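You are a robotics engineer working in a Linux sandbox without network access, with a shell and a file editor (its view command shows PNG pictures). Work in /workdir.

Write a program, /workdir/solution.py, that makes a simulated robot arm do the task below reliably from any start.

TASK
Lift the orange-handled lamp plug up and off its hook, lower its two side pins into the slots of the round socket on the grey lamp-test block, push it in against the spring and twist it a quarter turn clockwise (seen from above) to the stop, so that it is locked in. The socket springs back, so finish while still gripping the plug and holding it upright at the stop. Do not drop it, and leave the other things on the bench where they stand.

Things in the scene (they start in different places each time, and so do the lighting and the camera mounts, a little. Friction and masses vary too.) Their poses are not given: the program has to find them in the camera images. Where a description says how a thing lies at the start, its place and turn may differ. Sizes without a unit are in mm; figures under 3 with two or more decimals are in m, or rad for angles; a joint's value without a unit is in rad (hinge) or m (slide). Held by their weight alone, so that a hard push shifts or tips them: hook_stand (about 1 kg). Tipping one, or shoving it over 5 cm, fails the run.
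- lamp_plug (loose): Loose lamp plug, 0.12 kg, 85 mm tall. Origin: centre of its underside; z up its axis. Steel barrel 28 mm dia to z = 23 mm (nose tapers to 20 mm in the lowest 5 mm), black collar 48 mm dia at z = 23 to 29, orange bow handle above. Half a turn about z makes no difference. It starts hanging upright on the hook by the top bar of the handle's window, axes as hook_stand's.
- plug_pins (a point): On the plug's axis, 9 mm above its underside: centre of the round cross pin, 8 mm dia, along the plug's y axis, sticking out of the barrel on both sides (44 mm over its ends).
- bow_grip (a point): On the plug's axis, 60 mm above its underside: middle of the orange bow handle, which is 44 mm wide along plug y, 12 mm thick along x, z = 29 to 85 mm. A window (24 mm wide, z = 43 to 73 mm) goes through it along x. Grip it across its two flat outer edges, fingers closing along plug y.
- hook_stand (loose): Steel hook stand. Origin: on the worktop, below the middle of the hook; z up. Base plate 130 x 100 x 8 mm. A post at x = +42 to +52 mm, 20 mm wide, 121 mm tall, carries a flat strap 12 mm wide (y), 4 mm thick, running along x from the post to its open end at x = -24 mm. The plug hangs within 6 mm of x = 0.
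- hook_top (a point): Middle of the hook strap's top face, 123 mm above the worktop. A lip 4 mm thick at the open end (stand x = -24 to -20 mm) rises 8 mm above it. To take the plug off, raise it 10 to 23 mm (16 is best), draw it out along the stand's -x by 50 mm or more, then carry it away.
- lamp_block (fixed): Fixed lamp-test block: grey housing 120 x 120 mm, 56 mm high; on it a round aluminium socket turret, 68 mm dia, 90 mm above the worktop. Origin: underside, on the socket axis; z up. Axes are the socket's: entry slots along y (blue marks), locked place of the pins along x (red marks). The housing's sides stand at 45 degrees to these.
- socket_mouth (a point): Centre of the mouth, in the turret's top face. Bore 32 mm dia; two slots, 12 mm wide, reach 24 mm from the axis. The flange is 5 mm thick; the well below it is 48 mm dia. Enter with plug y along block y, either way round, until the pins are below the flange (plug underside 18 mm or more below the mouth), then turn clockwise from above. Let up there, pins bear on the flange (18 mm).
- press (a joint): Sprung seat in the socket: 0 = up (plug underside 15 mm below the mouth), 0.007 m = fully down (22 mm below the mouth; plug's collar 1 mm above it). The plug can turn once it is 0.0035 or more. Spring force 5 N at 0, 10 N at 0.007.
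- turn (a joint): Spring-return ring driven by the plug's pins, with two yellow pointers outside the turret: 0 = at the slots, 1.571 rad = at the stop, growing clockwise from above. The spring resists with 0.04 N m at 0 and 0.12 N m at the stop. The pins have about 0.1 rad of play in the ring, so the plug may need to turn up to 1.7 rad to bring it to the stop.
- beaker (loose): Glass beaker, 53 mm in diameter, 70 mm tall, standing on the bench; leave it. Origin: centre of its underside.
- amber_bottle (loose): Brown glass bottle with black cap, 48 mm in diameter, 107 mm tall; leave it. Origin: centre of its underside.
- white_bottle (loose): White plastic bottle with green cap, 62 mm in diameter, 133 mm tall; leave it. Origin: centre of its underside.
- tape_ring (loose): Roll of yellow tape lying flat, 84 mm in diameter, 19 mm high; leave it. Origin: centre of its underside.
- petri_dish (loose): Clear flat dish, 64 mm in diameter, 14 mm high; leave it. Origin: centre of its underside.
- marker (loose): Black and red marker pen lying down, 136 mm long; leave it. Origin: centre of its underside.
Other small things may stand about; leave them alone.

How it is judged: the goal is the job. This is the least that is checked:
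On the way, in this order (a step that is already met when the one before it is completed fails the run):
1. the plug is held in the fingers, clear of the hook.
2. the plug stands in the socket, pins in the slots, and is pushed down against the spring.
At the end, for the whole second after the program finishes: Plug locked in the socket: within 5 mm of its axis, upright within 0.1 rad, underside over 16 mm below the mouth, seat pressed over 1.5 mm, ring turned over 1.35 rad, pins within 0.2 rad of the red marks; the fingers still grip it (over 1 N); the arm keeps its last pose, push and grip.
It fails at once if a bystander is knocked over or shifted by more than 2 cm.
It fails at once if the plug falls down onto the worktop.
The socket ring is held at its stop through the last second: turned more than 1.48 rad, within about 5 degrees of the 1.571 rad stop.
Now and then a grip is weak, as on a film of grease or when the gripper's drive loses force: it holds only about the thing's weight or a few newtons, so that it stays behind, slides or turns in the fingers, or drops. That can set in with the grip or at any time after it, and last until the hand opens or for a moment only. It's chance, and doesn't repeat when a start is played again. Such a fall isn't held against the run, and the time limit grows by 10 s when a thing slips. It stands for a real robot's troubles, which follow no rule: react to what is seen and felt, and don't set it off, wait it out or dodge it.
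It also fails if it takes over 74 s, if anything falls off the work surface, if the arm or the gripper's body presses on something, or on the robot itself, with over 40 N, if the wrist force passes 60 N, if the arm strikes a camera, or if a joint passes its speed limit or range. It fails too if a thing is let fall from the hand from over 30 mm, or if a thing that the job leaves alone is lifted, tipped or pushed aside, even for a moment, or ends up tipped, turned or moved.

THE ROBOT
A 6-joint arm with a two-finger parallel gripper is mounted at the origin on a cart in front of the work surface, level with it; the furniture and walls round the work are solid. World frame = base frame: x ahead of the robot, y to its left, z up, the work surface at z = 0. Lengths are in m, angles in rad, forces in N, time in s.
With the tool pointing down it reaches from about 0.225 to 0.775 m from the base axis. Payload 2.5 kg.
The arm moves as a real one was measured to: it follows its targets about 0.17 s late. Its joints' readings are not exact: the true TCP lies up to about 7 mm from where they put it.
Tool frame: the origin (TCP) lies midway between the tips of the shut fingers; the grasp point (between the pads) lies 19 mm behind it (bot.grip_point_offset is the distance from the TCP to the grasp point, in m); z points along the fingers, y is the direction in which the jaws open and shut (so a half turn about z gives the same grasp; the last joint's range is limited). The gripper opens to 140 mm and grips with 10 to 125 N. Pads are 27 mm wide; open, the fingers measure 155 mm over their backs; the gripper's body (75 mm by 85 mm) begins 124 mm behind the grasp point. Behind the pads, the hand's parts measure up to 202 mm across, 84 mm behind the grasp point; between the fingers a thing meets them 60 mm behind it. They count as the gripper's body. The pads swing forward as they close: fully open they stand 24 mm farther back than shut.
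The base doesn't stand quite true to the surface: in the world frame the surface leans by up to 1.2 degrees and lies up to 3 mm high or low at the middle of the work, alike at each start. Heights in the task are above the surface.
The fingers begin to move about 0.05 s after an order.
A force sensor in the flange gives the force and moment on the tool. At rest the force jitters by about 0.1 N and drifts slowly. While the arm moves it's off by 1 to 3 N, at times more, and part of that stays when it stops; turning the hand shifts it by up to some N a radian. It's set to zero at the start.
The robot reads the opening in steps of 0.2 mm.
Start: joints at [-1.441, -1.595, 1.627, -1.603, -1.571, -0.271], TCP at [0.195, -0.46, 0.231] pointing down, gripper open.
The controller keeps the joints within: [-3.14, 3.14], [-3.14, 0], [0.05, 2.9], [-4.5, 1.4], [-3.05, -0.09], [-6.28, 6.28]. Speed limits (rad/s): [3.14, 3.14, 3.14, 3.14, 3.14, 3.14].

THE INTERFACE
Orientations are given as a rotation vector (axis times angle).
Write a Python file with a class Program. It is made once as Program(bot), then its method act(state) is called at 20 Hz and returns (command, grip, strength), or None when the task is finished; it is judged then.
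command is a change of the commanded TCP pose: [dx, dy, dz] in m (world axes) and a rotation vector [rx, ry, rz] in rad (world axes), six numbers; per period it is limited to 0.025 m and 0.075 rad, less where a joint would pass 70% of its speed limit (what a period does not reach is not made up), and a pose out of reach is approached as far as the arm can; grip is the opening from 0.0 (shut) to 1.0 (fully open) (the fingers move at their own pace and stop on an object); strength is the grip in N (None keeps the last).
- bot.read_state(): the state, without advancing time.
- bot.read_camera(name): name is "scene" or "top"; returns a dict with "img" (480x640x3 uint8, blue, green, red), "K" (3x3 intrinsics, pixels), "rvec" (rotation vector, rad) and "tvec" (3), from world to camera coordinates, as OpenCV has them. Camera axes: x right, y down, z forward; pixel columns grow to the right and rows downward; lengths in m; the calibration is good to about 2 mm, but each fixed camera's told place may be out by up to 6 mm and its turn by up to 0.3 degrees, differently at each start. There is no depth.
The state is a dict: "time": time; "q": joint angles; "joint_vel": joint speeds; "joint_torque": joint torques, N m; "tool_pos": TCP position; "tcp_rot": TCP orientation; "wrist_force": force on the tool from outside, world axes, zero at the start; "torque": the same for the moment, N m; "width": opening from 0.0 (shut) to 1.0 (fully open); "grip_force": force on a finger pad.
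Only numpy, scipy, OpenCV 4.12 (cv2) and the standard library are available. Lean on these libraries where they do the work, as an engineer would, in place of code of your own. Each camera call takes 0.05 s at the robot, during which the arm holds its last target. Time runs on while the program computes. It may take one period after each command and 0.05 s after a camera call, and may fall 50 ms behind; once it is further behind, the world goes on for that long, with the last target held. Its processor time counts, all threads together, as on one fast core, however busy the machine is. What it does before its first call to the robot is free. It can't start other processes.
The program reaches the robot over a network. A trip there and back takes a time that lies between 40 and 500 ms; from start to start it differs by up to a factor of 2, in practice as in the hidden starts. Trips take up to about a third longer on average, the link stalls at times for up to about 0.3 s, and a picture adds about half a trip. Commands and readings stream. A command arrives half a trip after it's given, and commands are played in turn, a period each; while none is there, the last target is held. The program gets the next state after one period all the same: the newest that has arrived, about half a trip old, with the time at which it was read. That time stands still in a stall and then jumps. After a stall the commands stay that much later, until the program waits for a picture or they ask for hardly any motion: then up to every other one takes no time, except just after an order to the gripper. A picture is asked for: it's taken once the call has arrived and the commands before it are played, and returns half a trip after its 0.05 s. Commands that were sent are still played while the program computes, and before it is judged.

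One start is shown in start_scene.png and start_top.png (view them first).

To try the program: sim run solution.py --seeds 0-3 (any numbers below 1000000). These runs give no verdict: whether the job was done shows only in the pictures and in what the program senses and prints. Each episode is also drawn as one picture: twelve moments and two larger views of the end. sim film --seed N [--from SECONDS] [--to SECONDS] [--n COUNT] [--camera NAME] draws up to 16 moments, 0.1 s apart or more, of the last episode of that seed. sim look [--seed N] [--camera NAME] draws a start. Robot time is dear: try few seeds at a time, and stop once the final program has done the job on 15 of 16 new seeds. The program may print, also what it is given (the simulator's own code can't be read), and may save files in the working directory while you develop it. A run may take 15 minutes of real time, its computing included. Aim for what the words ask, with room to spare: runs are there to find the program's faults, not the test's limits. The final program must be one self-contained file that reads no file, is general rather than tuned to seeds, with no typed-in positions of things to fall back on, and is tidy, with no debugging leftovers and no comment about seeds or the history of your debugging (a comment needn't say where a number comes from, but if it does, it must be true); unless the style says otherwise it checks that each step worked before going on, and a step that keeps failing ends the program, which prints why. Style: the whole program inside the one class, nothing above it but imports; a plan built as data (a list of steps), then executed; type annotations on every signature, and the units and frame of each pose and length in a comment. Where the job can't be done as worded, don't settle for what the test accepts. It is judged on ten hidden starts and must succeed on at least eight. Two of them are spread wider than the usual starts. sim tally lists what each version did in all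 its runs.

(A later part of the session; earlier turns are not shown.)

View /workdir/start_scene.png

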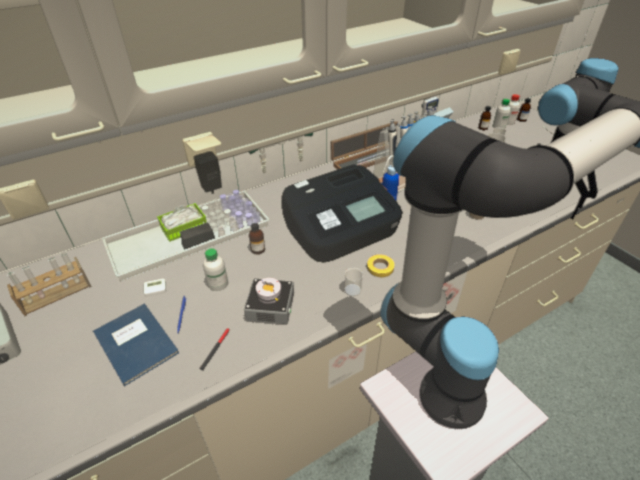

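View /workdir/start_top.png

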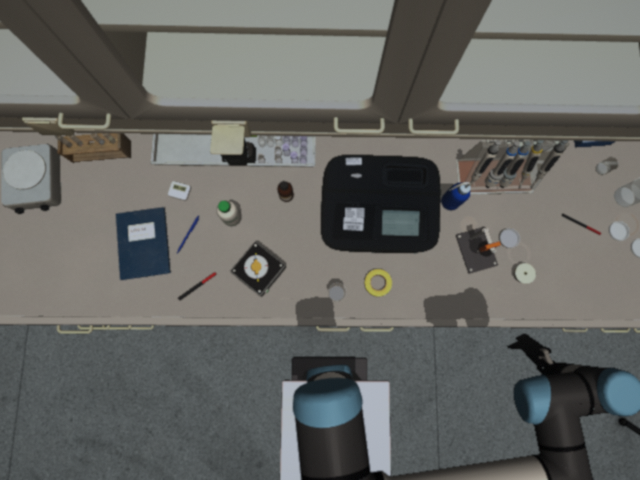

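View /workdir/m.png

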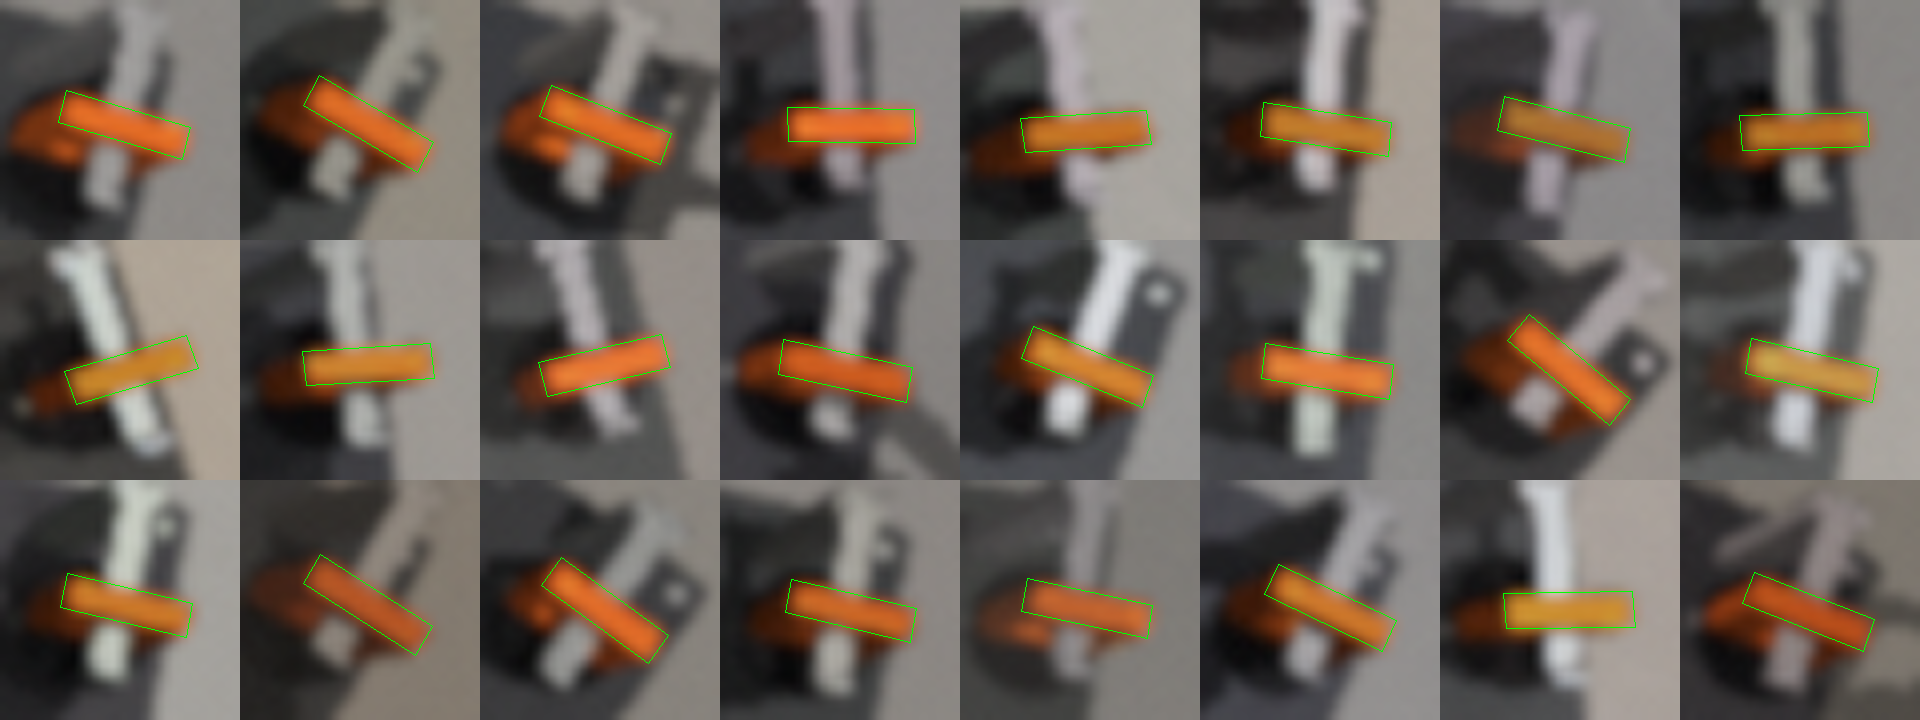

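```bash
cd /workdir; mkdir -p logs; cat > dev/wrap.py <<'E'

import pickle, os
Base = Program
class Spy:
    def __init__(s,b): s.b=b; s.pics=[]; s.grip_point_offset=b.grip_point_offset
    def read_state(s): return s.b.read_state()
    def read_camera(s,n):
        v=s.b.read_camera(n); s.pics.append((n,v,s.b.read_state())); return v
class Program(Base):
    def __init__(s,bot):
        s.log=[]; s.cur=''; np.set_printoptions(precision=1,suppress=True,linewidth=200)
        super().__init__(Spy(bot)); s.id=len(os.listdir('logs')); s.fn='logs/%d_%d.pkl'%(s.id,int(s.state['joint_vel'][0]*1e7)%1000); open(s.fn,'w'); print(s.fn)
        w=lambda L:[s.Step(t.name,s.wrapstep(t)) for t in L]
        s.plan=w(s.plan); s.remedies={k:w(v) for k,v in s.remedies.items()}
    def wrapstep(s,t):
        def f():
            s.cur=t.name; p0=s.point.copy(); n=len(s.log)
            yield from t.action()
            L=np.array([l['load'] for l in s.log[n:]] or [np.zeros(6)])
            x={'find socket':lambda:(s.block[:2]*1e3,round(s.block[2],3),(s.block_in_scene-s.block[:2])*1e3),'find plug':lambda:(s.plug[:2]*1e3,round(s.plug[2],3)),
             'grip':lambda:('shift',(s.point-p0)*1e3,round(s.width()*1e3,1),s.load()[:3]),'unhook':lambda:s.load()[:3],'touch flange':lambda:(round(s.touch_z*1e3,1),(s.socket-s.block[:2])*1e3),
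             'gauge plug':lambda:((s.socket-s.block[:2])*1e3,'off',s.offset*1e3,'pitch',round(s.pitch,3),s.bias),
             'press':lambda:('shift',(s.point-p0)*1e3,round(s.touch_z*1e3,1),'maxlat',np.abs(L[:,:2]).max(0),s.load()[:3]),
             'turn':lambda:('shift',(s.point-p0)*1e3,round(s.angle(),3),'maxlat',np.abs(L[:,:2]).max(0)),'hold':lambda:(round(s.angle(),3),s.load()[:3],round(s.load()[5],2),round(s.depth()*1e3,1),round(s.width()*1e3,1))}.get(t.name)
            if x: print('%.1f'%s.state['time'],t.name,str(x()).replace('array','').replace('np.float64',''))
        return f
    def act(s,st):
        r=super().act(st)
        s.log.append(dict(st,step=s.cur,sent=s.sent,load=s.load(),depth=s.depth(),angle=s.angle(),cang=s.slot_yaw-s.yaw))
        if r is None or st['time']>72 and len(s.log)%20==0: pickle.dump((s.log,s.bot.pics),open(s.fn,'wb'))
        return r
E
cat > dev/go.sh <<'E'
cd /workdir; cat solution.py dev/wrap.py $2 > dev/dbg.py; sim run dev/dbg.py --seeds $1
E
cat > dev/tr.py <<'E'
import pickle,sys,glob,numpy as np
np.set_printoptions(precision=2,suppress=True,linewidth=200)
log,pics=pickle.load(open(glob.glob(f'logs/{sys.argv[1]}_*')[0],'rb'))
for l in log[::int(sys.argv[3]) if len(sys.argv)>3 else 2]:
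    if l['step'] in sys.argv[2].split(','): print(l['step'],'%.2f'%l['time'],(l['sent'][:3]-l['tool_pos'])*1e3,'d %.2f a %.3f c %.3f'%(l['depth']*1e3,l['angle'],l['cang']),l['load'],'%.1f %.0f'%(l['width']*140,l['grip_force']))
E
time bash dev/go.sh 1; python3 dev/tr.py 0 press,turn,hold
```

```text
seed 1: ran (37.08 s, 0.83 s of it while the program computed)
  peaks (forces smoothed over 0.04 s; joint_speed as a share of its limit): {'wrist_N': 23.73, 'joint_speed': 0.44}
  printed:
    logs/0_571.pkl
    0.0 find socket (([481.4, 210.9]), (-1.481), ([ 3.8, -3.7]))
    0.8 find plug (([ 413.3, -405.1]), (-0.563))
    6.9 grip ('shift', ([-0.2, -0.4,  0. ]), 41.4, ([-2.1,  1. ,  6.6]))
    10.4 unhook [1.3 1.9 0.4]
    17.8 touch flange ((141.7), ([ 2.2, -3.7]))
    22.1 gauge plug (([ 7.7, -6. ]), 'off', ([14.4, -0. ,  0. ]), 'pitch', (-0.008), ([4. , 0.9, 0. ]))
    29.5 press ('shift', ([ -0.1,  -0. , -24.3]), (141.5), 'maxlat', ([4.7, 1.1]), ([0.3, 0.2, 8.5]))
    34.2 turn ('shift', ([-0.7, -0.5,  0. ]), (1.741), 'maxlat', ([3. , 2.6]))
    35.7 hold ((1.774), ([-2.4, -0.4,  8.9]), (0.84), (20.6), 41.4)
    35.7 s: the plug is locked in and held at the stop
seed 1 drawn, picture: /workdir/pics/film_4_1.png
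1 run
press 24.01 [ 0.09  0.   -0.18] d -2.88 a -0.001 c 0.000 [0. 0. 0. 0. 0. 0.] 41.2 69
press 24.11 [ 0.09  0.01 -0.79] d -2.89 a -0.000 c 0.000 [-0.1   0.1  -0.04  0.    0.   -0.01] 41.2 69
press 24.21 [ 0.09  0.01 -1.35] d -2.85 a -0.000 c 0.000 [-0.12 -0.02 -0.06  0.    0.   -0.  ] 41.2 69
press 24.31 [ 0.07  0.02 -1.72] d -2.62 a -0.000 c 0.000 [-0.09 -0.    0.02  0.   -0.    0.  ] 41.2 69
press 24.41 [ 0.09 -0.   -1.81] d -2.11 a -0.000 c 0.000 [-0.08  0.01 -0.08  0.   -0.    0.  ] 41.2 69
press 24.51 [ 0.1   0.02 -1.82] d -1.52 a 0.000 c 0.000 [-0.09  0.11 -0.05 -0.   -0.    0.  ] 41.2 69
press 24.61 [ 0.09  0.01 -1.86] d -0.96 a -0.000 c 0.000 [ 0.1   0.09  0.08  0.   -0.   -0.  ] 41.2 69
press 24.71 [ 0.08  0.02 -1.86] d -0.36 a 0.000 c 0.000 [ 0.04 -0.01 -0.02  0.    0.   -0.  ] 41.2 69
press 24.81 [ 0.08  0.01 -1.87] d 0.23 a -0.000 c 0.000 [ 0.06  0.11  0.08  0.01 -0.   -0.01] 41.2 69
press 24.91 [ 0.08  0.01 -1.87] d 0.83 a -0.000 c 0.000 [ 0.12 -0.15  0.25  0.01 -0.   -0.01] 41.2 69
press 25.01 [ 0.1   0.01 -1.86] d 1.44 a -0.000 c 0.000 [ 0.31 -0.08  0.19  0.   -0.01 -0.01] 41.2 69
press 25.11 [ 0.09  0.02 -1.86] d 2.04 a 0.000 c 0.000 [ 0.22 -0.06  0.1  -0.   -0.   -0.01] 41.2 69
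press 25.21 [ 0.08  0.01 -1.87] d 2.63 a -0.000 c 0.000 [ 0.18 -0.03  0.35  0.01 -0.   -0.01] 41.2 69
press 25.31 [ 0.08  0.01 -1.87] d 3.23 a -0.000 c 0.000 [ 0.17 -0.11  0.47  0.01 -0.   -0.  ] 41.2 69
press 25.41 [ 0.09  0.02 -1.86] d 3.84 a 0.000 c 0.000 [ 0.11 -0.04  0.14  0.    0.    0.  ] 41.2 69
press 25.51 [ 0.09  0.01 -1.87] d 4.43 a 0.000 c 0.000 [ 0.08  0.01  0.1   0.    0.   -0.01] 41.2 69
press 25.61 [ 0.09  0.02 -1.86] d 5.04 a 0.000 c 0.000 [ 0.17  0.11  0.17  0.    0.   -0.01] 41.2 69
press 25.71 [ 0.09  0.02 -1.86] d 5.64 a 0.000 c 0.000 [ 0.13  0.03  0.22  0.01 -0.    0.  ] 41.2 69
press 25.81 [ 0.09  0.01 -1.86] d 6.24 a -0.000 c 0.000 [ 0.14  0.02  0.25  0.   -0.   -0.  ] 41.2 69
press 25.91 [ 0.09  0.   -1.86] d 6.84 a -0.000 c 0.000 [-0.06  0.11  0.11  0.    0.   -0.  ] 41.2 69
press 26.01 [ 0.11  0.01 -1.85] d 7.45 a -0.000 c 0.000 [ 0.06  0.05  0.03  0.   -0.   -0.01] 41.2 69
press 26.11 [ 0.09  0.   -1.87] d 8.03 a -0.000 c 0.000 [ 0.27 -0.19  0.07  0.   -0.   -0.  ] 41.2 69
press 26.21 [ 0.08  0.01 -1.87] d 8.63 a 0.000 c 0.000 [ 0.11 -0.22  0.05  0.    0.   -0.  ] 41.2 69
press 26.31 [ 0.08  0.01 -1.87] d 9.23 a 0.000 c 0.000 [ 0.25 -0.05  0.01  0.    0.   -0.  ] 41.2 69
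press 26.41 [ 0.08  0.01 -1.87] d 9.83 a 0.000 c 0.000 [ 0.1  -0.16 -0.07  0.01 -0.   -0.01] 41.2 69
press 26.51 [ 0.08  0.01 -1.87] d 10.43 a -0.000 c 0.000 [-0.11 -0.2   0.1   0.   -0.01 -0.  ] 41.2 69
press 26.61 [ 0.09  0.01 -1.87] d 11.03 a -0.000 c 0.000 [-0.24 -0.19 -0.12 -0.   -0.   -0.  ] 41.2 69
press 26.71 [ 0.07  0.02 -1.88] d 11.62 a -0.000 c 0.000 [-0.12 -0.31  0.11  0.   -0.   -0.01] 41.2 69
press 26.81 [ 0.1   0.01 -1.87] d 12.23 a -0.000 c 0.000 [-0.12 -0.35  0.34  0.01 -0.   -0.01] 41.2 69
press 26.91 [ 0.08  0.02 -1.86] d 12.84 a -0.000 c 0.000 [ 0.1  -0.32  0.39  0.01  0.   -0.  ] 41.2 69
press 27.01 [ 0.09  0.   -1.86] d 13.44 a 0.000 c 0.000 [-0.09 -0.21  0.23  0.01  0.    0.  ] 41.2 69
press 27.11 [ 0.08  0.02 -1.86] d 14.04 a 0.000 c 0.000 [-0.11 -0.09  0.24  0.    0.   -0.  ] 41.2 69
press 27.21 [ 0.09  0.01 -1.86] d 14.64 a -0.000 c 0.000 [ 0.01 -0.39  0.02  0.   -0.   -0.01] 41.2 69
press 27.31 [-0.06 -0.02 -2.1 ] d 14.98 a -0.000 c 0.000 [-0.7  -0.65  2.87 -0.01  0.22  0.  ] 41.4 69
press 27.41 [-0.1  -0.02 -2.1 ] d 15.48 a -0.000 c 0.000 [-1.04 -0.46  4.95 -0.02  0.36  0.01] 41.4 69
press 27.51 [-0.11 -0.03 -2.1 ] d 16.05 a -0.000 c 0.000 [-1.15 -0.42  5.38 -0.02  0.39  0.01] 41.4 69
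press 27.61 [-0.12 -0.03 -2.1 ] d 16.60 a -0.000 c 0.000 [-0.97 -0.44  5.74 -0.02  0.43  0.01] 41.4 69
press 27.71 [-0.14 -0.03 -2.1 ] d 17.11 a -0.000 c 0.000 [-1.24 -0.47  6.04 -0.02  0.46  0.02] 41.4 69
press 27.81 [-0.15 -0.02 -2.1 ] d 17.65 a -0.000 c 0.000 [-1.43 -0.36  6.67 -0.01  0.5   0.02] 41.4 69
press 27.91 [-0.15 -0.04 -2.1 ] d 18.16 a -0.000 c 0.000 [-1.5  -0.23  6.98 -0.01  0.53  0.02] 41.4 69
press 28.01 [-0.15 -0.05 -2.1 ] d 18.68 a -0.000 c 0.000 [-1.49 -0.2   7.34 -0.01  0.56  0.01] 41.4 69
press 28.11 [-0.17 -0.05 -2.1 ] d 19.17 a -0.000 c 0.000 [-1.46 -0.33  7.68 -0.01  0.6   0.01] 41.4 69
press 28.21 [-0.18 -0.05 -2.1 ] d 19.67 a -0.000 c 0.000 [-1.41 -0.35  8.01 -0.01  0.63  0.02] 41.4 69
press 28.31 [-0.2  -0.05 -2.1 ] d 20.14 a -0.000 c 0.000 [-1.7  -0.3   8.33 -0.01  0.66  0.02] 41.4 70
press 28.41 [-0.21 -0.07 -2.1 ] d 20.63 a -0.000 c 0.000 [-1.59 -0.45  8.5  -0.    0.69  0.02] 41.4 70
press 28.51 [-0.23 -0.06 -2.1 ] d 21.11 a -0.000 c 0.000 [-1.67 -0.69  8.89 -0.    0.72  0.02] 41.4 70
press 28.61 [-0.24 -0.06 -2.1 ] d 21.57 a -0.000 c 0.000 [-1.77 -0.81  9.3  -0.    0.74  0.03] 41.4 70
press 28.71 [-0.26 -0.07 -2.1 ] d 22.03 a -0.000 c 0.000 [-2.   -0.69  9.68 -0.    0.79  0.02] 41.4 70
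press 28.81 [-0.49 -0.12 -2.1 ] d 22.19 a -0.000 c 0.000 [-2.59 -0.84 13.33 -0.01  1.01  0.03] 41.4 70
press 28.91 [-0.67 -0.15 -1.12] d 22.07 a -0.000 c 0.000 [-3.43 -1.12 18.44 -0.03  1.34  0.05] 41.4 71
press 29.01 [-0.83 -0.17 -0.17] d 22.16 a -0.000 c 0.000 [-4.24 -1.05 22.73 -0.06  1.65  0.06] 41.4 71
press 29.11 [-0.84 -0.16  0.65] d 22.12 a -0.000 c 0.000 [-4.72 -1.   24.14 -0.08  1.81  0.07] 41.4 71
press 29.21 [-0.7  -0.14  0.9 ] d 21.95 a -0.000 c 0.000 [-3.2  -0.63 19.23 -0.01  1.28  0.05] 41.4 71
press 29.31 [-0.57 -0.12  0.63] d 21.68 a -0.000 c 0.000 [-0.9  -0.29 11.82  0.11  0.32  0.01] 41.4 70
press 29.41 [-0.57 -0.12 -0.01] d 21.04 a -0.000 c 0.000 [ 0.18 -0.    8.79  0.18 -0.13 -0.01] 41.4 70
turn 29.51 [-1.06 -0.13 -0.44] d 20.61 a 0.000 c 0.035 [ 0.34  0.18  8.54  0.18 -0.15 -0.01] 41.4 70
turn 29.61 [-2.1  -0.16 -0.61] d 20.44 a 0.000 c 0.105 [ 0.71  0.19  8.41  0.18 -0.22 -0.01] 41.4 70
turn 29.71 [-3.07 -0.11 -0.64] d 20.41 a 0.002 c 0.175 [ 0.86  0.1   8.37  0.19 -0.27 -0.01] 41.4 70
turn 29.81 [-3.57  0.01 -0.64] d 20.41 a 0.034 c 0.245 [ 0.24  0.1   8.24  0.24 -0.16  0.  ] 41.4 70
turn 29.91 [-3.72  0.17 -0.64] d 20.41 a 0.090 c 0.315 [ 0.13  0.28  8.54  0.3  -0.06  0.  ] 41.4 70
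turn 30.01 [-3.74  0.5  -0.64] d 20.41 a 0.155 c 0.385 [ 0.27 -0.05  8.57  0.14 -0.02  0.04] 41.4 70
turn 30.11 [-3.71  0.75 -0.63] d 20.42 a 0.224 c 0.455 [-0.05 -0.35  8.92  0.03  0.    0.06] 41.4 70
turn 30.21 [-3.66  1.   -0.63] d 20.42 a 0.293 c 0.525 [-0.39 -0.48  8.37 -0.05  0.03  0.06] 41.4 70
turn 30.31 [-3.57  1.26 -0.62] d 20.43 a 0.363 c 0.595 [-0.37 -0.74  8.35 -0.13  0.04  0.07] 41.4 70
turn 30.41 [-3.46  1.49 -0.62] d 20.43 a 0.433 c 0.665 [-0.   -0.82  8.48 -0.2   0.06  0.08] 41.4 70
turn 30.51 [-3.35  1.72 -0.61] d 20.44 a 0.503 c 0.735 [-0.03 -1.24  8.28 -0.28  0.08  0.08] 41.4 70
turn 30.61 [-3.22  1.95 -0.6 ] d 20.45 a 0.573 c 0.805 [-0.31 -1.39  8.71 -0.35  0.12  0.09] 41.4 70
turn 30.71 [-3.07  2.17 -0.59] d 20.46 a 0.643 c 0.875 [-0.69 -1.49  8.9  -0.43  0.15  0.09] 41.4 70
turn 30.81 [-2.9   2.35 -0.57] d 20.48 a 0.713 c 0.945 [-1.03 -2.04  8.8  -0.5   0.2   0.1 ] 41.4 70
turn 30.91 [-2.72  2.53 -0.57] d 20.48 a 0.783 c 1.015 [-0.85 -2.29  8.81 -0.57  0.24  0.09] 41.4 70
turn 31.01 [-2.54  2.69 -0.55] d 20.50 a 0.853 c 1.085 [-0.79 -2.27  8.33 -0.64  0.29  0.1 ] 41.4 70
turn 31.11 [-2.35  2.85 -0.55] d 20.50 a 0.923 c 1.155 [-1.28 -2.25  8.27 -0.7   0.35  0.1 ] 41.4 70
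turn 31.21 [-2.13  2.99 -0.53] d 20.52 a 0.993 c 1.225 [-1.44 -2.21  8.17 -0.75  0.42  0.1 ] 41.4 70
turn 31.31 [-1.92  3.1  -0.52] d 20.53 a 1.063 c 1.295 [-1.66 -2.29  8.55 -0.78  0.48  0.11] 41.4 70
turn 31.41 [-1.68  3.19 -0.51] d 20.54 a 1.133 c 1.365 [-1.81 -2.61  8.88 -0.8   0.56  0.11] 41.4 70
turn 31.51 [-1.44  3.28 -0.49] d 20.56 a 1.203 c 1.435 [-2.09 -2.48  8.97 -0.81  0.63  0.11] 41.4 70
turn 31.61 [-1.19  3.36 -0.47] d 20.58 a 1.273 c 1.505 [-2.27 -2.42  8.83 -0.81  0.69  0.11] 41.4 70
turn 31.71 [-0.83  2.38 -0.45] d 20.60 a 1.343 c 1.505 [-2.46 -2.59  8.35 -0.81  0.77  0.11] 41.4 70
turn 31.81 [-0.55  1.41 -0.44] d 20.61 a 1.413 c 1.505 [-2.77 -2.3   8.53 -0.79  0.83  0.11] 41.4 70
turn 31.91 [-0.36  0.68 -0.42] d 20.63 a 1.470 c 1.511 [-2.97 -2.27  8.58 -0.76  0.88  0.1 ] 41.4 70
turn 32.01 [-0.32  0.5  -0.44] d 20.61 a 1.493 c 1.523 [-2.61 -2.04  8.61 -0.74  0.88  0.1 ] 41.4 70
turn 32.11 [-0.32  0.54 -0.43] d 20.62 a 1.502 c 1.535 [-2.57 -2.27  8.58 -0.68  0.84  0.1 ] 41.4 70
turn 32.21 [-0.33  0.59 -0.44] d 20.61 a 1.510 c 1.547 [-2.63 -2.16  8.44 -0.62  0.8   0.1 ] 41.4 70
turn 32.31 [-0.33  0.62 -0.44] d 20.61 a 1.520 c 1.559 [-2.58 -1.91  8.36 -0.58  0.77  0.1 ] 41.4 70
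turn 32.41 [-0.33  0.61 -0.44] d 20.61 a 1.531 c 1.571 [-2.6  -1.58  8.49 -0.55  0.75  0.09] 41.4 70
turn 32.51 [-0.32  0.6  -0.45] d 20.60 a 1.543 c 1.583 [-2.52 -1.44  8.5  -0.51  0.73  0.1 ] 41.4 70
turn 32.61 [-0.32  0.6  -0.45] d 20.60 a 1.555 c 1.595 [-2.38 -1.68  8.37 -0.48  0.71  0.1 ] 41.4 70
turn 32.71 [-0.31  0.59 -0.45] d 20.60 a 1.567 c 1.607 [-2.42 -1.62  8.43 -0.44  0.7   0.1 ] 41.4 70
turn 32.81 [-0.3   0.59 -0.44] d 20.61 a 1.579 c 1.619 [-2.38 -1.32  8.42 -0.42  0.68  0.1 ] 41.4 70
turn 32.91 [-0.3   0.57 -0.47] d 20.58 a 1.591 c 1.631 [-2.11 -1.36  8.4  -0.4   0.67  0.11] 41.4 70
turn 33.01 [-0.29  0.58 -0.46] d 20.59 a 1.603 c 1.643 [-2.23 -1.17  8.39 -0.38  0.65  0.11] 41.4 70
turn 33.11 [-0.29  0.56 -0.47] d 20.58 a 1.615 c 1.655 [-2.32 -1.32  8.38 -0.35  0.64  0.1 ] 41.4 70
turn 33.21 [-0.28  0.57 -0.46] d 20.59 a 1.627 c 1.667 [-2.2  -1.2   8.35 -0.32  0.63  0.1 ] 41.4 70
turn 33.31 [-0.27  0.56 -0.47] d 20.58 a 1.639 c 1.679 [-1.95 -1.29  8.46 -0.31  0.62  0.1 ] 41.4 70
turn 33.41 [-0.26  0.55 -0.46] d 20.59 a 1.651 c 1.691 [-2.07 -1.3   8.46 -0.29  0.61  0.11] 41.4 70
turn 33.51 [-0.26  0.55 -0.48] d 20.57 a 1.663 c 1.703 [-2.14 -1.14  8.26 -0.26  0.61  0.11] 41.4 70
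turn 33.61 [-0.25  0.55 -0.47] d 20.58 a 1.675 c 1.715 [-2.35 -0.9   8.29 -0.25  0.6   0.11] 41.4 70
turn 33.71 [-0.25  0.53 -0.48] d 20.57 a 1.687 c 1.727 [-2.1  -0.75  8.24 -0.23  0.61  0.1 ] 41.4 70
turn 33.81 [-0.24  0.55 -0.48] d 20.57 a 1.699 c 1.739 [-1.86 -0.71  7.98 -0.21  0.59  0.11] 41.4 70
turn 33.91 [-0.21  0.53 -0.48] d 20.57 a 1.711 c 1.751 [-2.05 -0.79  8.31 -0.21  0.63  0.17] 41.4 70
turn 34.01 [-0.19  0.51 -0.48] d 20.57 a 1.723 c 1.763 [-2.11 -1.05  8.5  -0.19  0.67  0.28] 41.4 70
turn 34.11 [-0.18  0.49 -0.49] d 20.56 a 1.735 c 1.775 [-2.08 -0.82  8.49 -0.17  0.68  0.4 ] 41.4 70
hold 34.21 [-0.19  0.3  -0.5 ] d 20.55 a 1.747 c 1.775 [-2.26 -0.67  8.54 -0.15  0.68  0.53] 41.4 70
hold 34.31 [-0.18  0.13 -0.49] d 20.56 a 1.759 c 1.775 [-2.26 -0.73  8.75 -0.14  0.68  0.66] 41.4 70
hold 34.41 [-0.17 -0.04 -0.49] d 20.56 a 1.768 c 1.775 [-2.46 -0.51  8.77 -0.11  0.69  0.77] 41.4 70
hold 34.51 [-0.18 -0.11 -0.49] d 20.56 a 1.772 c 1.775 [-2.41 -0.36  8.88 -0.1   0.71  0.82] 41.4 70
hold 34.61 [-0.16 -0.12 -0.5 ] d 20.55 a 1.773 c 1.775 [-2.28 -0.52  8.99 -0.1   0.72  0.85] 41.4 70
hold 34.71 [-0.16 -0.14 -0.49] d 20.56 a 1.774 c 1.775 [-2.28 -0.61  9.06 -0.1   0.72  0.84] 41.4 70
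hold 34.81 [-0.17 -0.13 -0.49] d 20.56 a 1.774 c 1.775 [-2.31 -0.48  8.97 -0.11  0.73  0.84] 41.4 70
hold 34.91 [-0.16 -0.13 -0.49] d 20.56 a 1.774 c 1.775 [-2.19 -0.26  8.97 -0.1   0.72  0.84] 41.4 70
hold 35.01 [-0.16 -0.14 -0.49] d 20.56 a 1.774 c 1.775 [-2.33 -0.53  9.07 -0.1   0.72  0.84] 41.4 70
hold 35.11 [-0.16 -0.13 -0.49] d 20.56 a 1.774 c 1.775 [-2.31 -0.45  8.93 -0.1   0.73  0.84] 41.4 70
hold 35.21 [-0.16 -0.14 -0.49] d 20.56 a 1.774 c 1.775 [-2.45 -0.44  8.9  -0.1   0.73  0.84] 41.4 70
hold 35.31 [-0.17 -0.13 -0.49] d 20.56 a 1.774 c 1.775 [-2.43 -0.4   8.8  -0.1   0.74  0.85] 41.4 70
hold 35.41 [-0.17 -0.13 -0.5 ] d 20.55 a 1.774 c 1.775 [-2.2  -0.46  8.98 -0.11  0.73  0.84] 41.4 70
hold 35.51 [-0.17 -0.14 -0.5 ] d 20.55 a 1.774 c 1.775 [-2.2  -0.48  8.97 -0.1   0.73  0.84] 41.4 70
hold 35.61 [-0.17 -0.13 -0.5 ] d 20.55 a 1.774 c 1.775 [-2.33 -0.52  8.98 -0.09  0.73  0.84] 41.4 70

real	3m38.925s
user	0m0.102s
sys	0m0.035s
```

View /workdir/pics/film_4_1.png

```bash
cd /workdir; python3 dev/tr.py 0 grip,unhook 3; cat > dev/pics.py <<'E'
import cv2,numpy as np,pickle,sys,glob
sys.path.insert(0,'dev'); from rect import *
rows=[]
for k in sys.argv[1:]:
    log,pics=pickle.load(open(glob.glob(f'logs/{k}_*')[0],'rb')); T=[]
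    for n,c,st in pics[3:9]:
        u,v=proj(c,st['tool_pos'])[0]; im=cv2.getRectSubPix(c['img'],(70,70),(round(u)+.5,round(v)+.5)); T.append(cv2.resize(im,(315,315),interpolation=cv2.INTER_CUBIC))
    rows.append(np.hstack((T+[np.zeros((315,315,3),'u1')]*6)[:6]))
cv2.imwrite('m.png',np.vstack(rows))
E
python3 dev/pics.py 0
```

View /workdir/m.png

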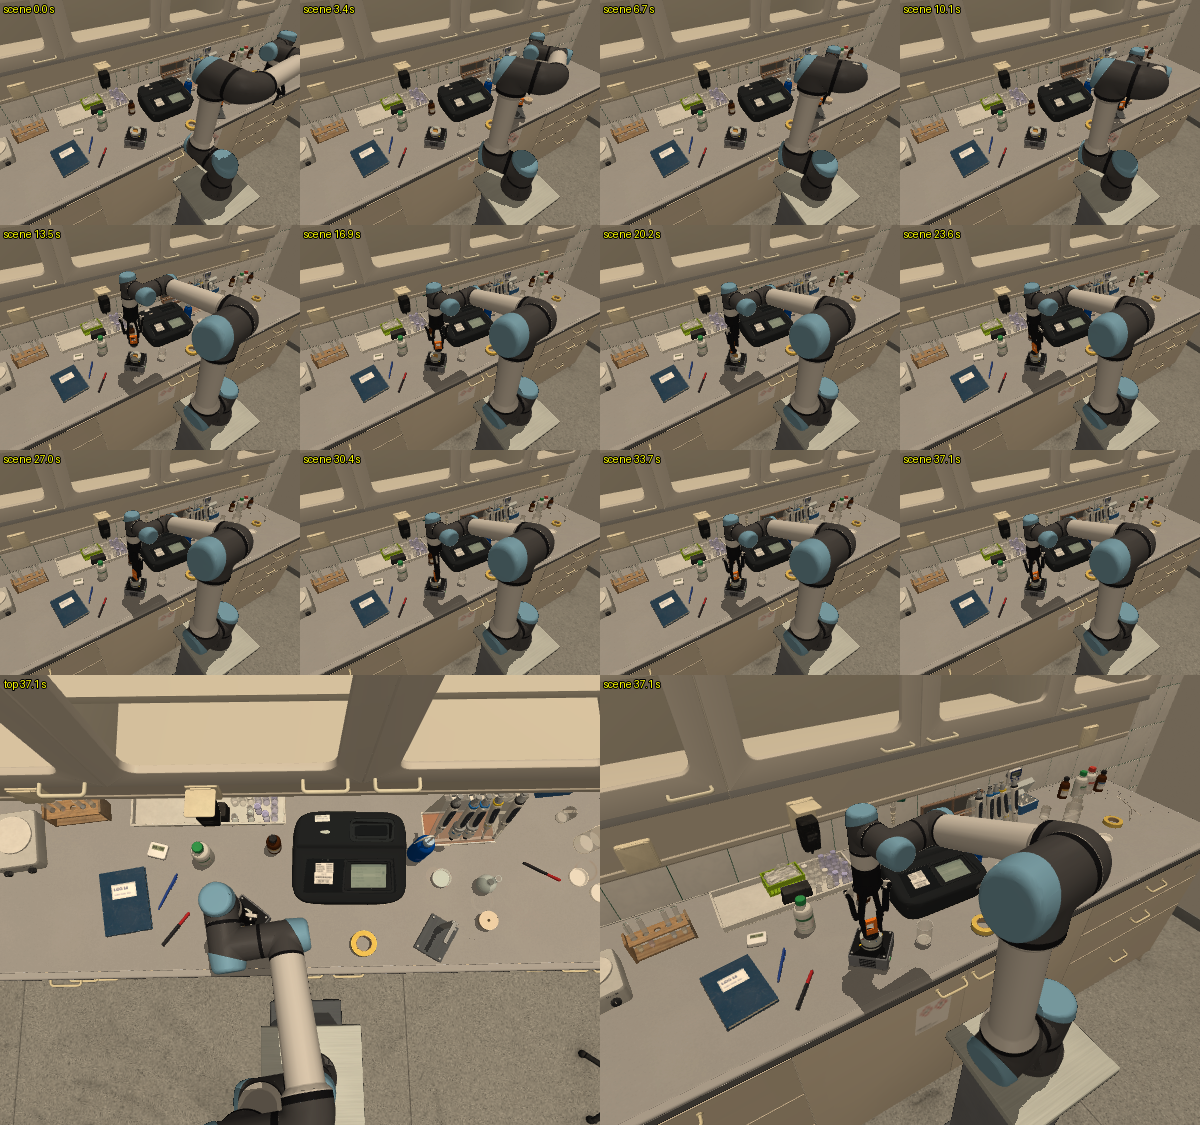

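```text
grip 4.93 [-0.   -0.02 -0.05] d -94.25 a 0.563 c 0.563 [0. 0. 0. 0. 0. 0.] 84.0 0
grip 5.08 [ 0.   -0.   -0.01] d -94.21 a 0.563 c 0.563 [-0.06 -0.11  0.1   0.    0.    0.  ] 84.0 0
grip 5.23 [ 0.   -0.01  0.01] d -94.19 a 0.563 c 0.563 [0.14 0.08 0.13 0.   0.   0.  ] 62.2 0
grip 5.38 [ 0.04  0.06 -0.02] d -94.22 a 0.563 c 0.563 [-0.3  -0.19  0.27 -0.07  0.08  0.  ] 59.0 0
grip 5.53 [ 0.04  0.06 -0.03] d -94.23 a 0.563 c 0.563 [-0.15 -0.4   0.48 -0.12  0.09  0.  ] 55.9 0
grip 5.68 [ 0.02  0.06 -0.03] d -94.23 a 0.563 c 0.563 [-0.32 -0.42  0.51 -0.12  0.09 -0.  ] 52.7 0
grip 5.83 [ 0.04  0.06 -0.03] d -94.23 a 0.563 c 0.563 [-0.28 -0.51  0.51 -0.12  0.08 -0.  ] 49.6 0
grip 5.98 [ 0.06  0.12 -0.04] d -94.24 a 0.563 c 0.563 [-0.66 -1.15  0.31 -0.3   0.13 -0.  ] 46.5 1
grip 6.13 [ 0.07  0.32 -0.23] d -94.43 a 0.563 c 0.563 [-1.63 -1.8   1.92 -0.51  0.45 -0.01] 43.6 10
grip 6.28 [-0.05  0.24 -0.48] d -94.68 a 0.563 c 0.563 [-2.66 -0.89  4.4  -0.33  0.8  -0.03] 41.9 51
grip 6.43 [-0.07  0.29 -0.58] d -94.78 a 0.563 c 0.563 [-2.72 -0.11  6.1  -0.19  0.77 -0.02] 41.4 68
grip 6.58 [-0.04  0.31 -0.56] d -94.76 a 0.563 c 0.563 [-2.44  0.33  6.48  0.04  0.67 -0.02] 41.4 69
grip 6.73 [-0.06  0.34 -0.58] d -94.78 a 0.563 c 0.563 [-2.24  0.8   6.59  0.19  0.6  -0.02] 41.4 69
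grip 6.88 [-0.04  0.33 -0.56] d -94.76 a 0.563 c 0.563 [-2.08  0.86  6.7   0.21  0.57 -0.01] 41.4 69
unhook 7.03 [-0.05  0.34  0.94] d -94.78 a 0.563 c 0.563 [-2.05  0.91  6.51  0.22  0.56 -0.01] 41.4 69
unhook 7.18 [-0.05  0.33  4.7 ] d -94.83 a 0.563 c 0.563 [-1.85  0.37  5.79  0.09  0.47 -0.01] 41.4 69
unhook 7.33 [0.22 0.11 9.33] d -95.53 a 0.563 c 0.563 [-0.72 -1.7  -1.53 -0.5   0.23 -0.  ] 41.4 69
unhook 7.48 [0.24 0.11 9.85] d -98.83 a 0.563 c 0.563 [-1.04 -1.62 -2.12 -0.51  0.35 -0.01] 41.4 69
unhook 7.63 [0.23 0.16 6.57] d -103.63 a 0.563 c 0.563 [-1.04 -1.73 -2.46 -0.52  0.36 -0.01] 41.4 69
unhook 7.78 [0.2  0.19 2.6 ] d -107.60 a 0.563 c 0.563 [-0.93 -2.07 -1.95 -0.53  0.36 -0.01] 41.4 69
unhook 7.93 [0.23 0.19 0.65] d -109.55 a 0.563 c 0.563 [-1.   -1.85 -2.1  -0.55  0.38 -0.01] 41.4 69
unhook 8.08 [0.22 0.2  0.18] d -110.02 a 0.563 c 0.563 [-0.82 -2.27 -2.15 -0.59  0.37 -0.01] 41.4 69
unhook 8.23 [-1.17  1.07  0.12] d -110.08 a 0.563 c 0.563 [ 0.14  0.15 -0.16 -0.02  0.    0.  ] 41.4 69
unhook 8.38 [-4.6   3.24  0.09] d -110.11 a 0.563 c 0.563 [ 0.13  0.01  0.07 -0.05 -0.05  0.01] 41.4 69
unhook 8.53 [-8.32  5.6   0.06] d -110.14 a 0.563 c 0.563 [ 0.36 -0.06  0.3  -0.1  -0.12 -0.  ] 41.4 69
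unhook 8.68 [-10.12   6.71   0.09] d -110.11 a 0.563 c 0.563 [ 0.27  0.03  0.38 -0.07 -0.13 -0.  ] 41.4 69
unhook 8.83 [-10.57   6.98   0.06] d -110.14 a 0.563 c 0.563 [ 0.51  0.1   0.39 -0.01 -0.14  0.  ] 41.4 69
unhook 8.98 [-10.66   7.01   0.04] d -110.16 a 0.563 c 0.563 [ 0.21  0.18  0.27  0.04 -0.14  0.  ] 41.4 69
unhook 9.13 [-10.68   6.99   0.04] d -110.16 a 0.563 c 0.563 [ 0.57  0.13  0.4   0.09 -0.15  0.01] 41.4 69
unhook 9.28 [-10.69   6.97   0.05] d -110.15 a 0.563 c 0.563 [ 0.72  0.75  0.6   0.14 -0.17  0.  ] 41.4 69
unhook 9.43 [-10.71   6.91   0.06] d -110.14 a 0.563 c 0.563 [ 0.58  1.06  0.56  0.34 -0.24  0.  ] 41.2 69
unhook 9.58 [-10.77   6.75   0.11] d -110.09 a 0.563 c 0.563 [ 0.87  2.2   0.58  0.64 -0.35  0.01] 41.2 69
unhook 9.73 [-9.36  5.86  0.12] d -110.08 a 0.563 c 0.563 [ 1.14  2.03  0.55  0.63 -0.35  0.01] 41.2 69
unhook 9.88 [-5.95  3.71  0.12] d -110.08 a 0.563 c 0.563 [ 1.04  1.84  0.57  0.63 -0.34  0.01] 41.2 69
unhook 10.03 [-2.3   1.43  0.05] d -110.15 a 0.563 c 0.563 [ 1.11  2.22  0.43  0.64 -0.33  0.01] 41.2 69
unhook 10.18 [-0.46  0.24  0.1 ] d -110.10 a 0.563 c 0.563 [ 1.19  2.07  0.79  0.65 -0.34  0.02] 41.2 69
unhook 10.33 [-0.04 -0.04  0.12] d -110.08 a 0.563 c 0.563 [ 1.25  1.9   0.48  0.64 -0.34  0.02] 41.2 69
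```

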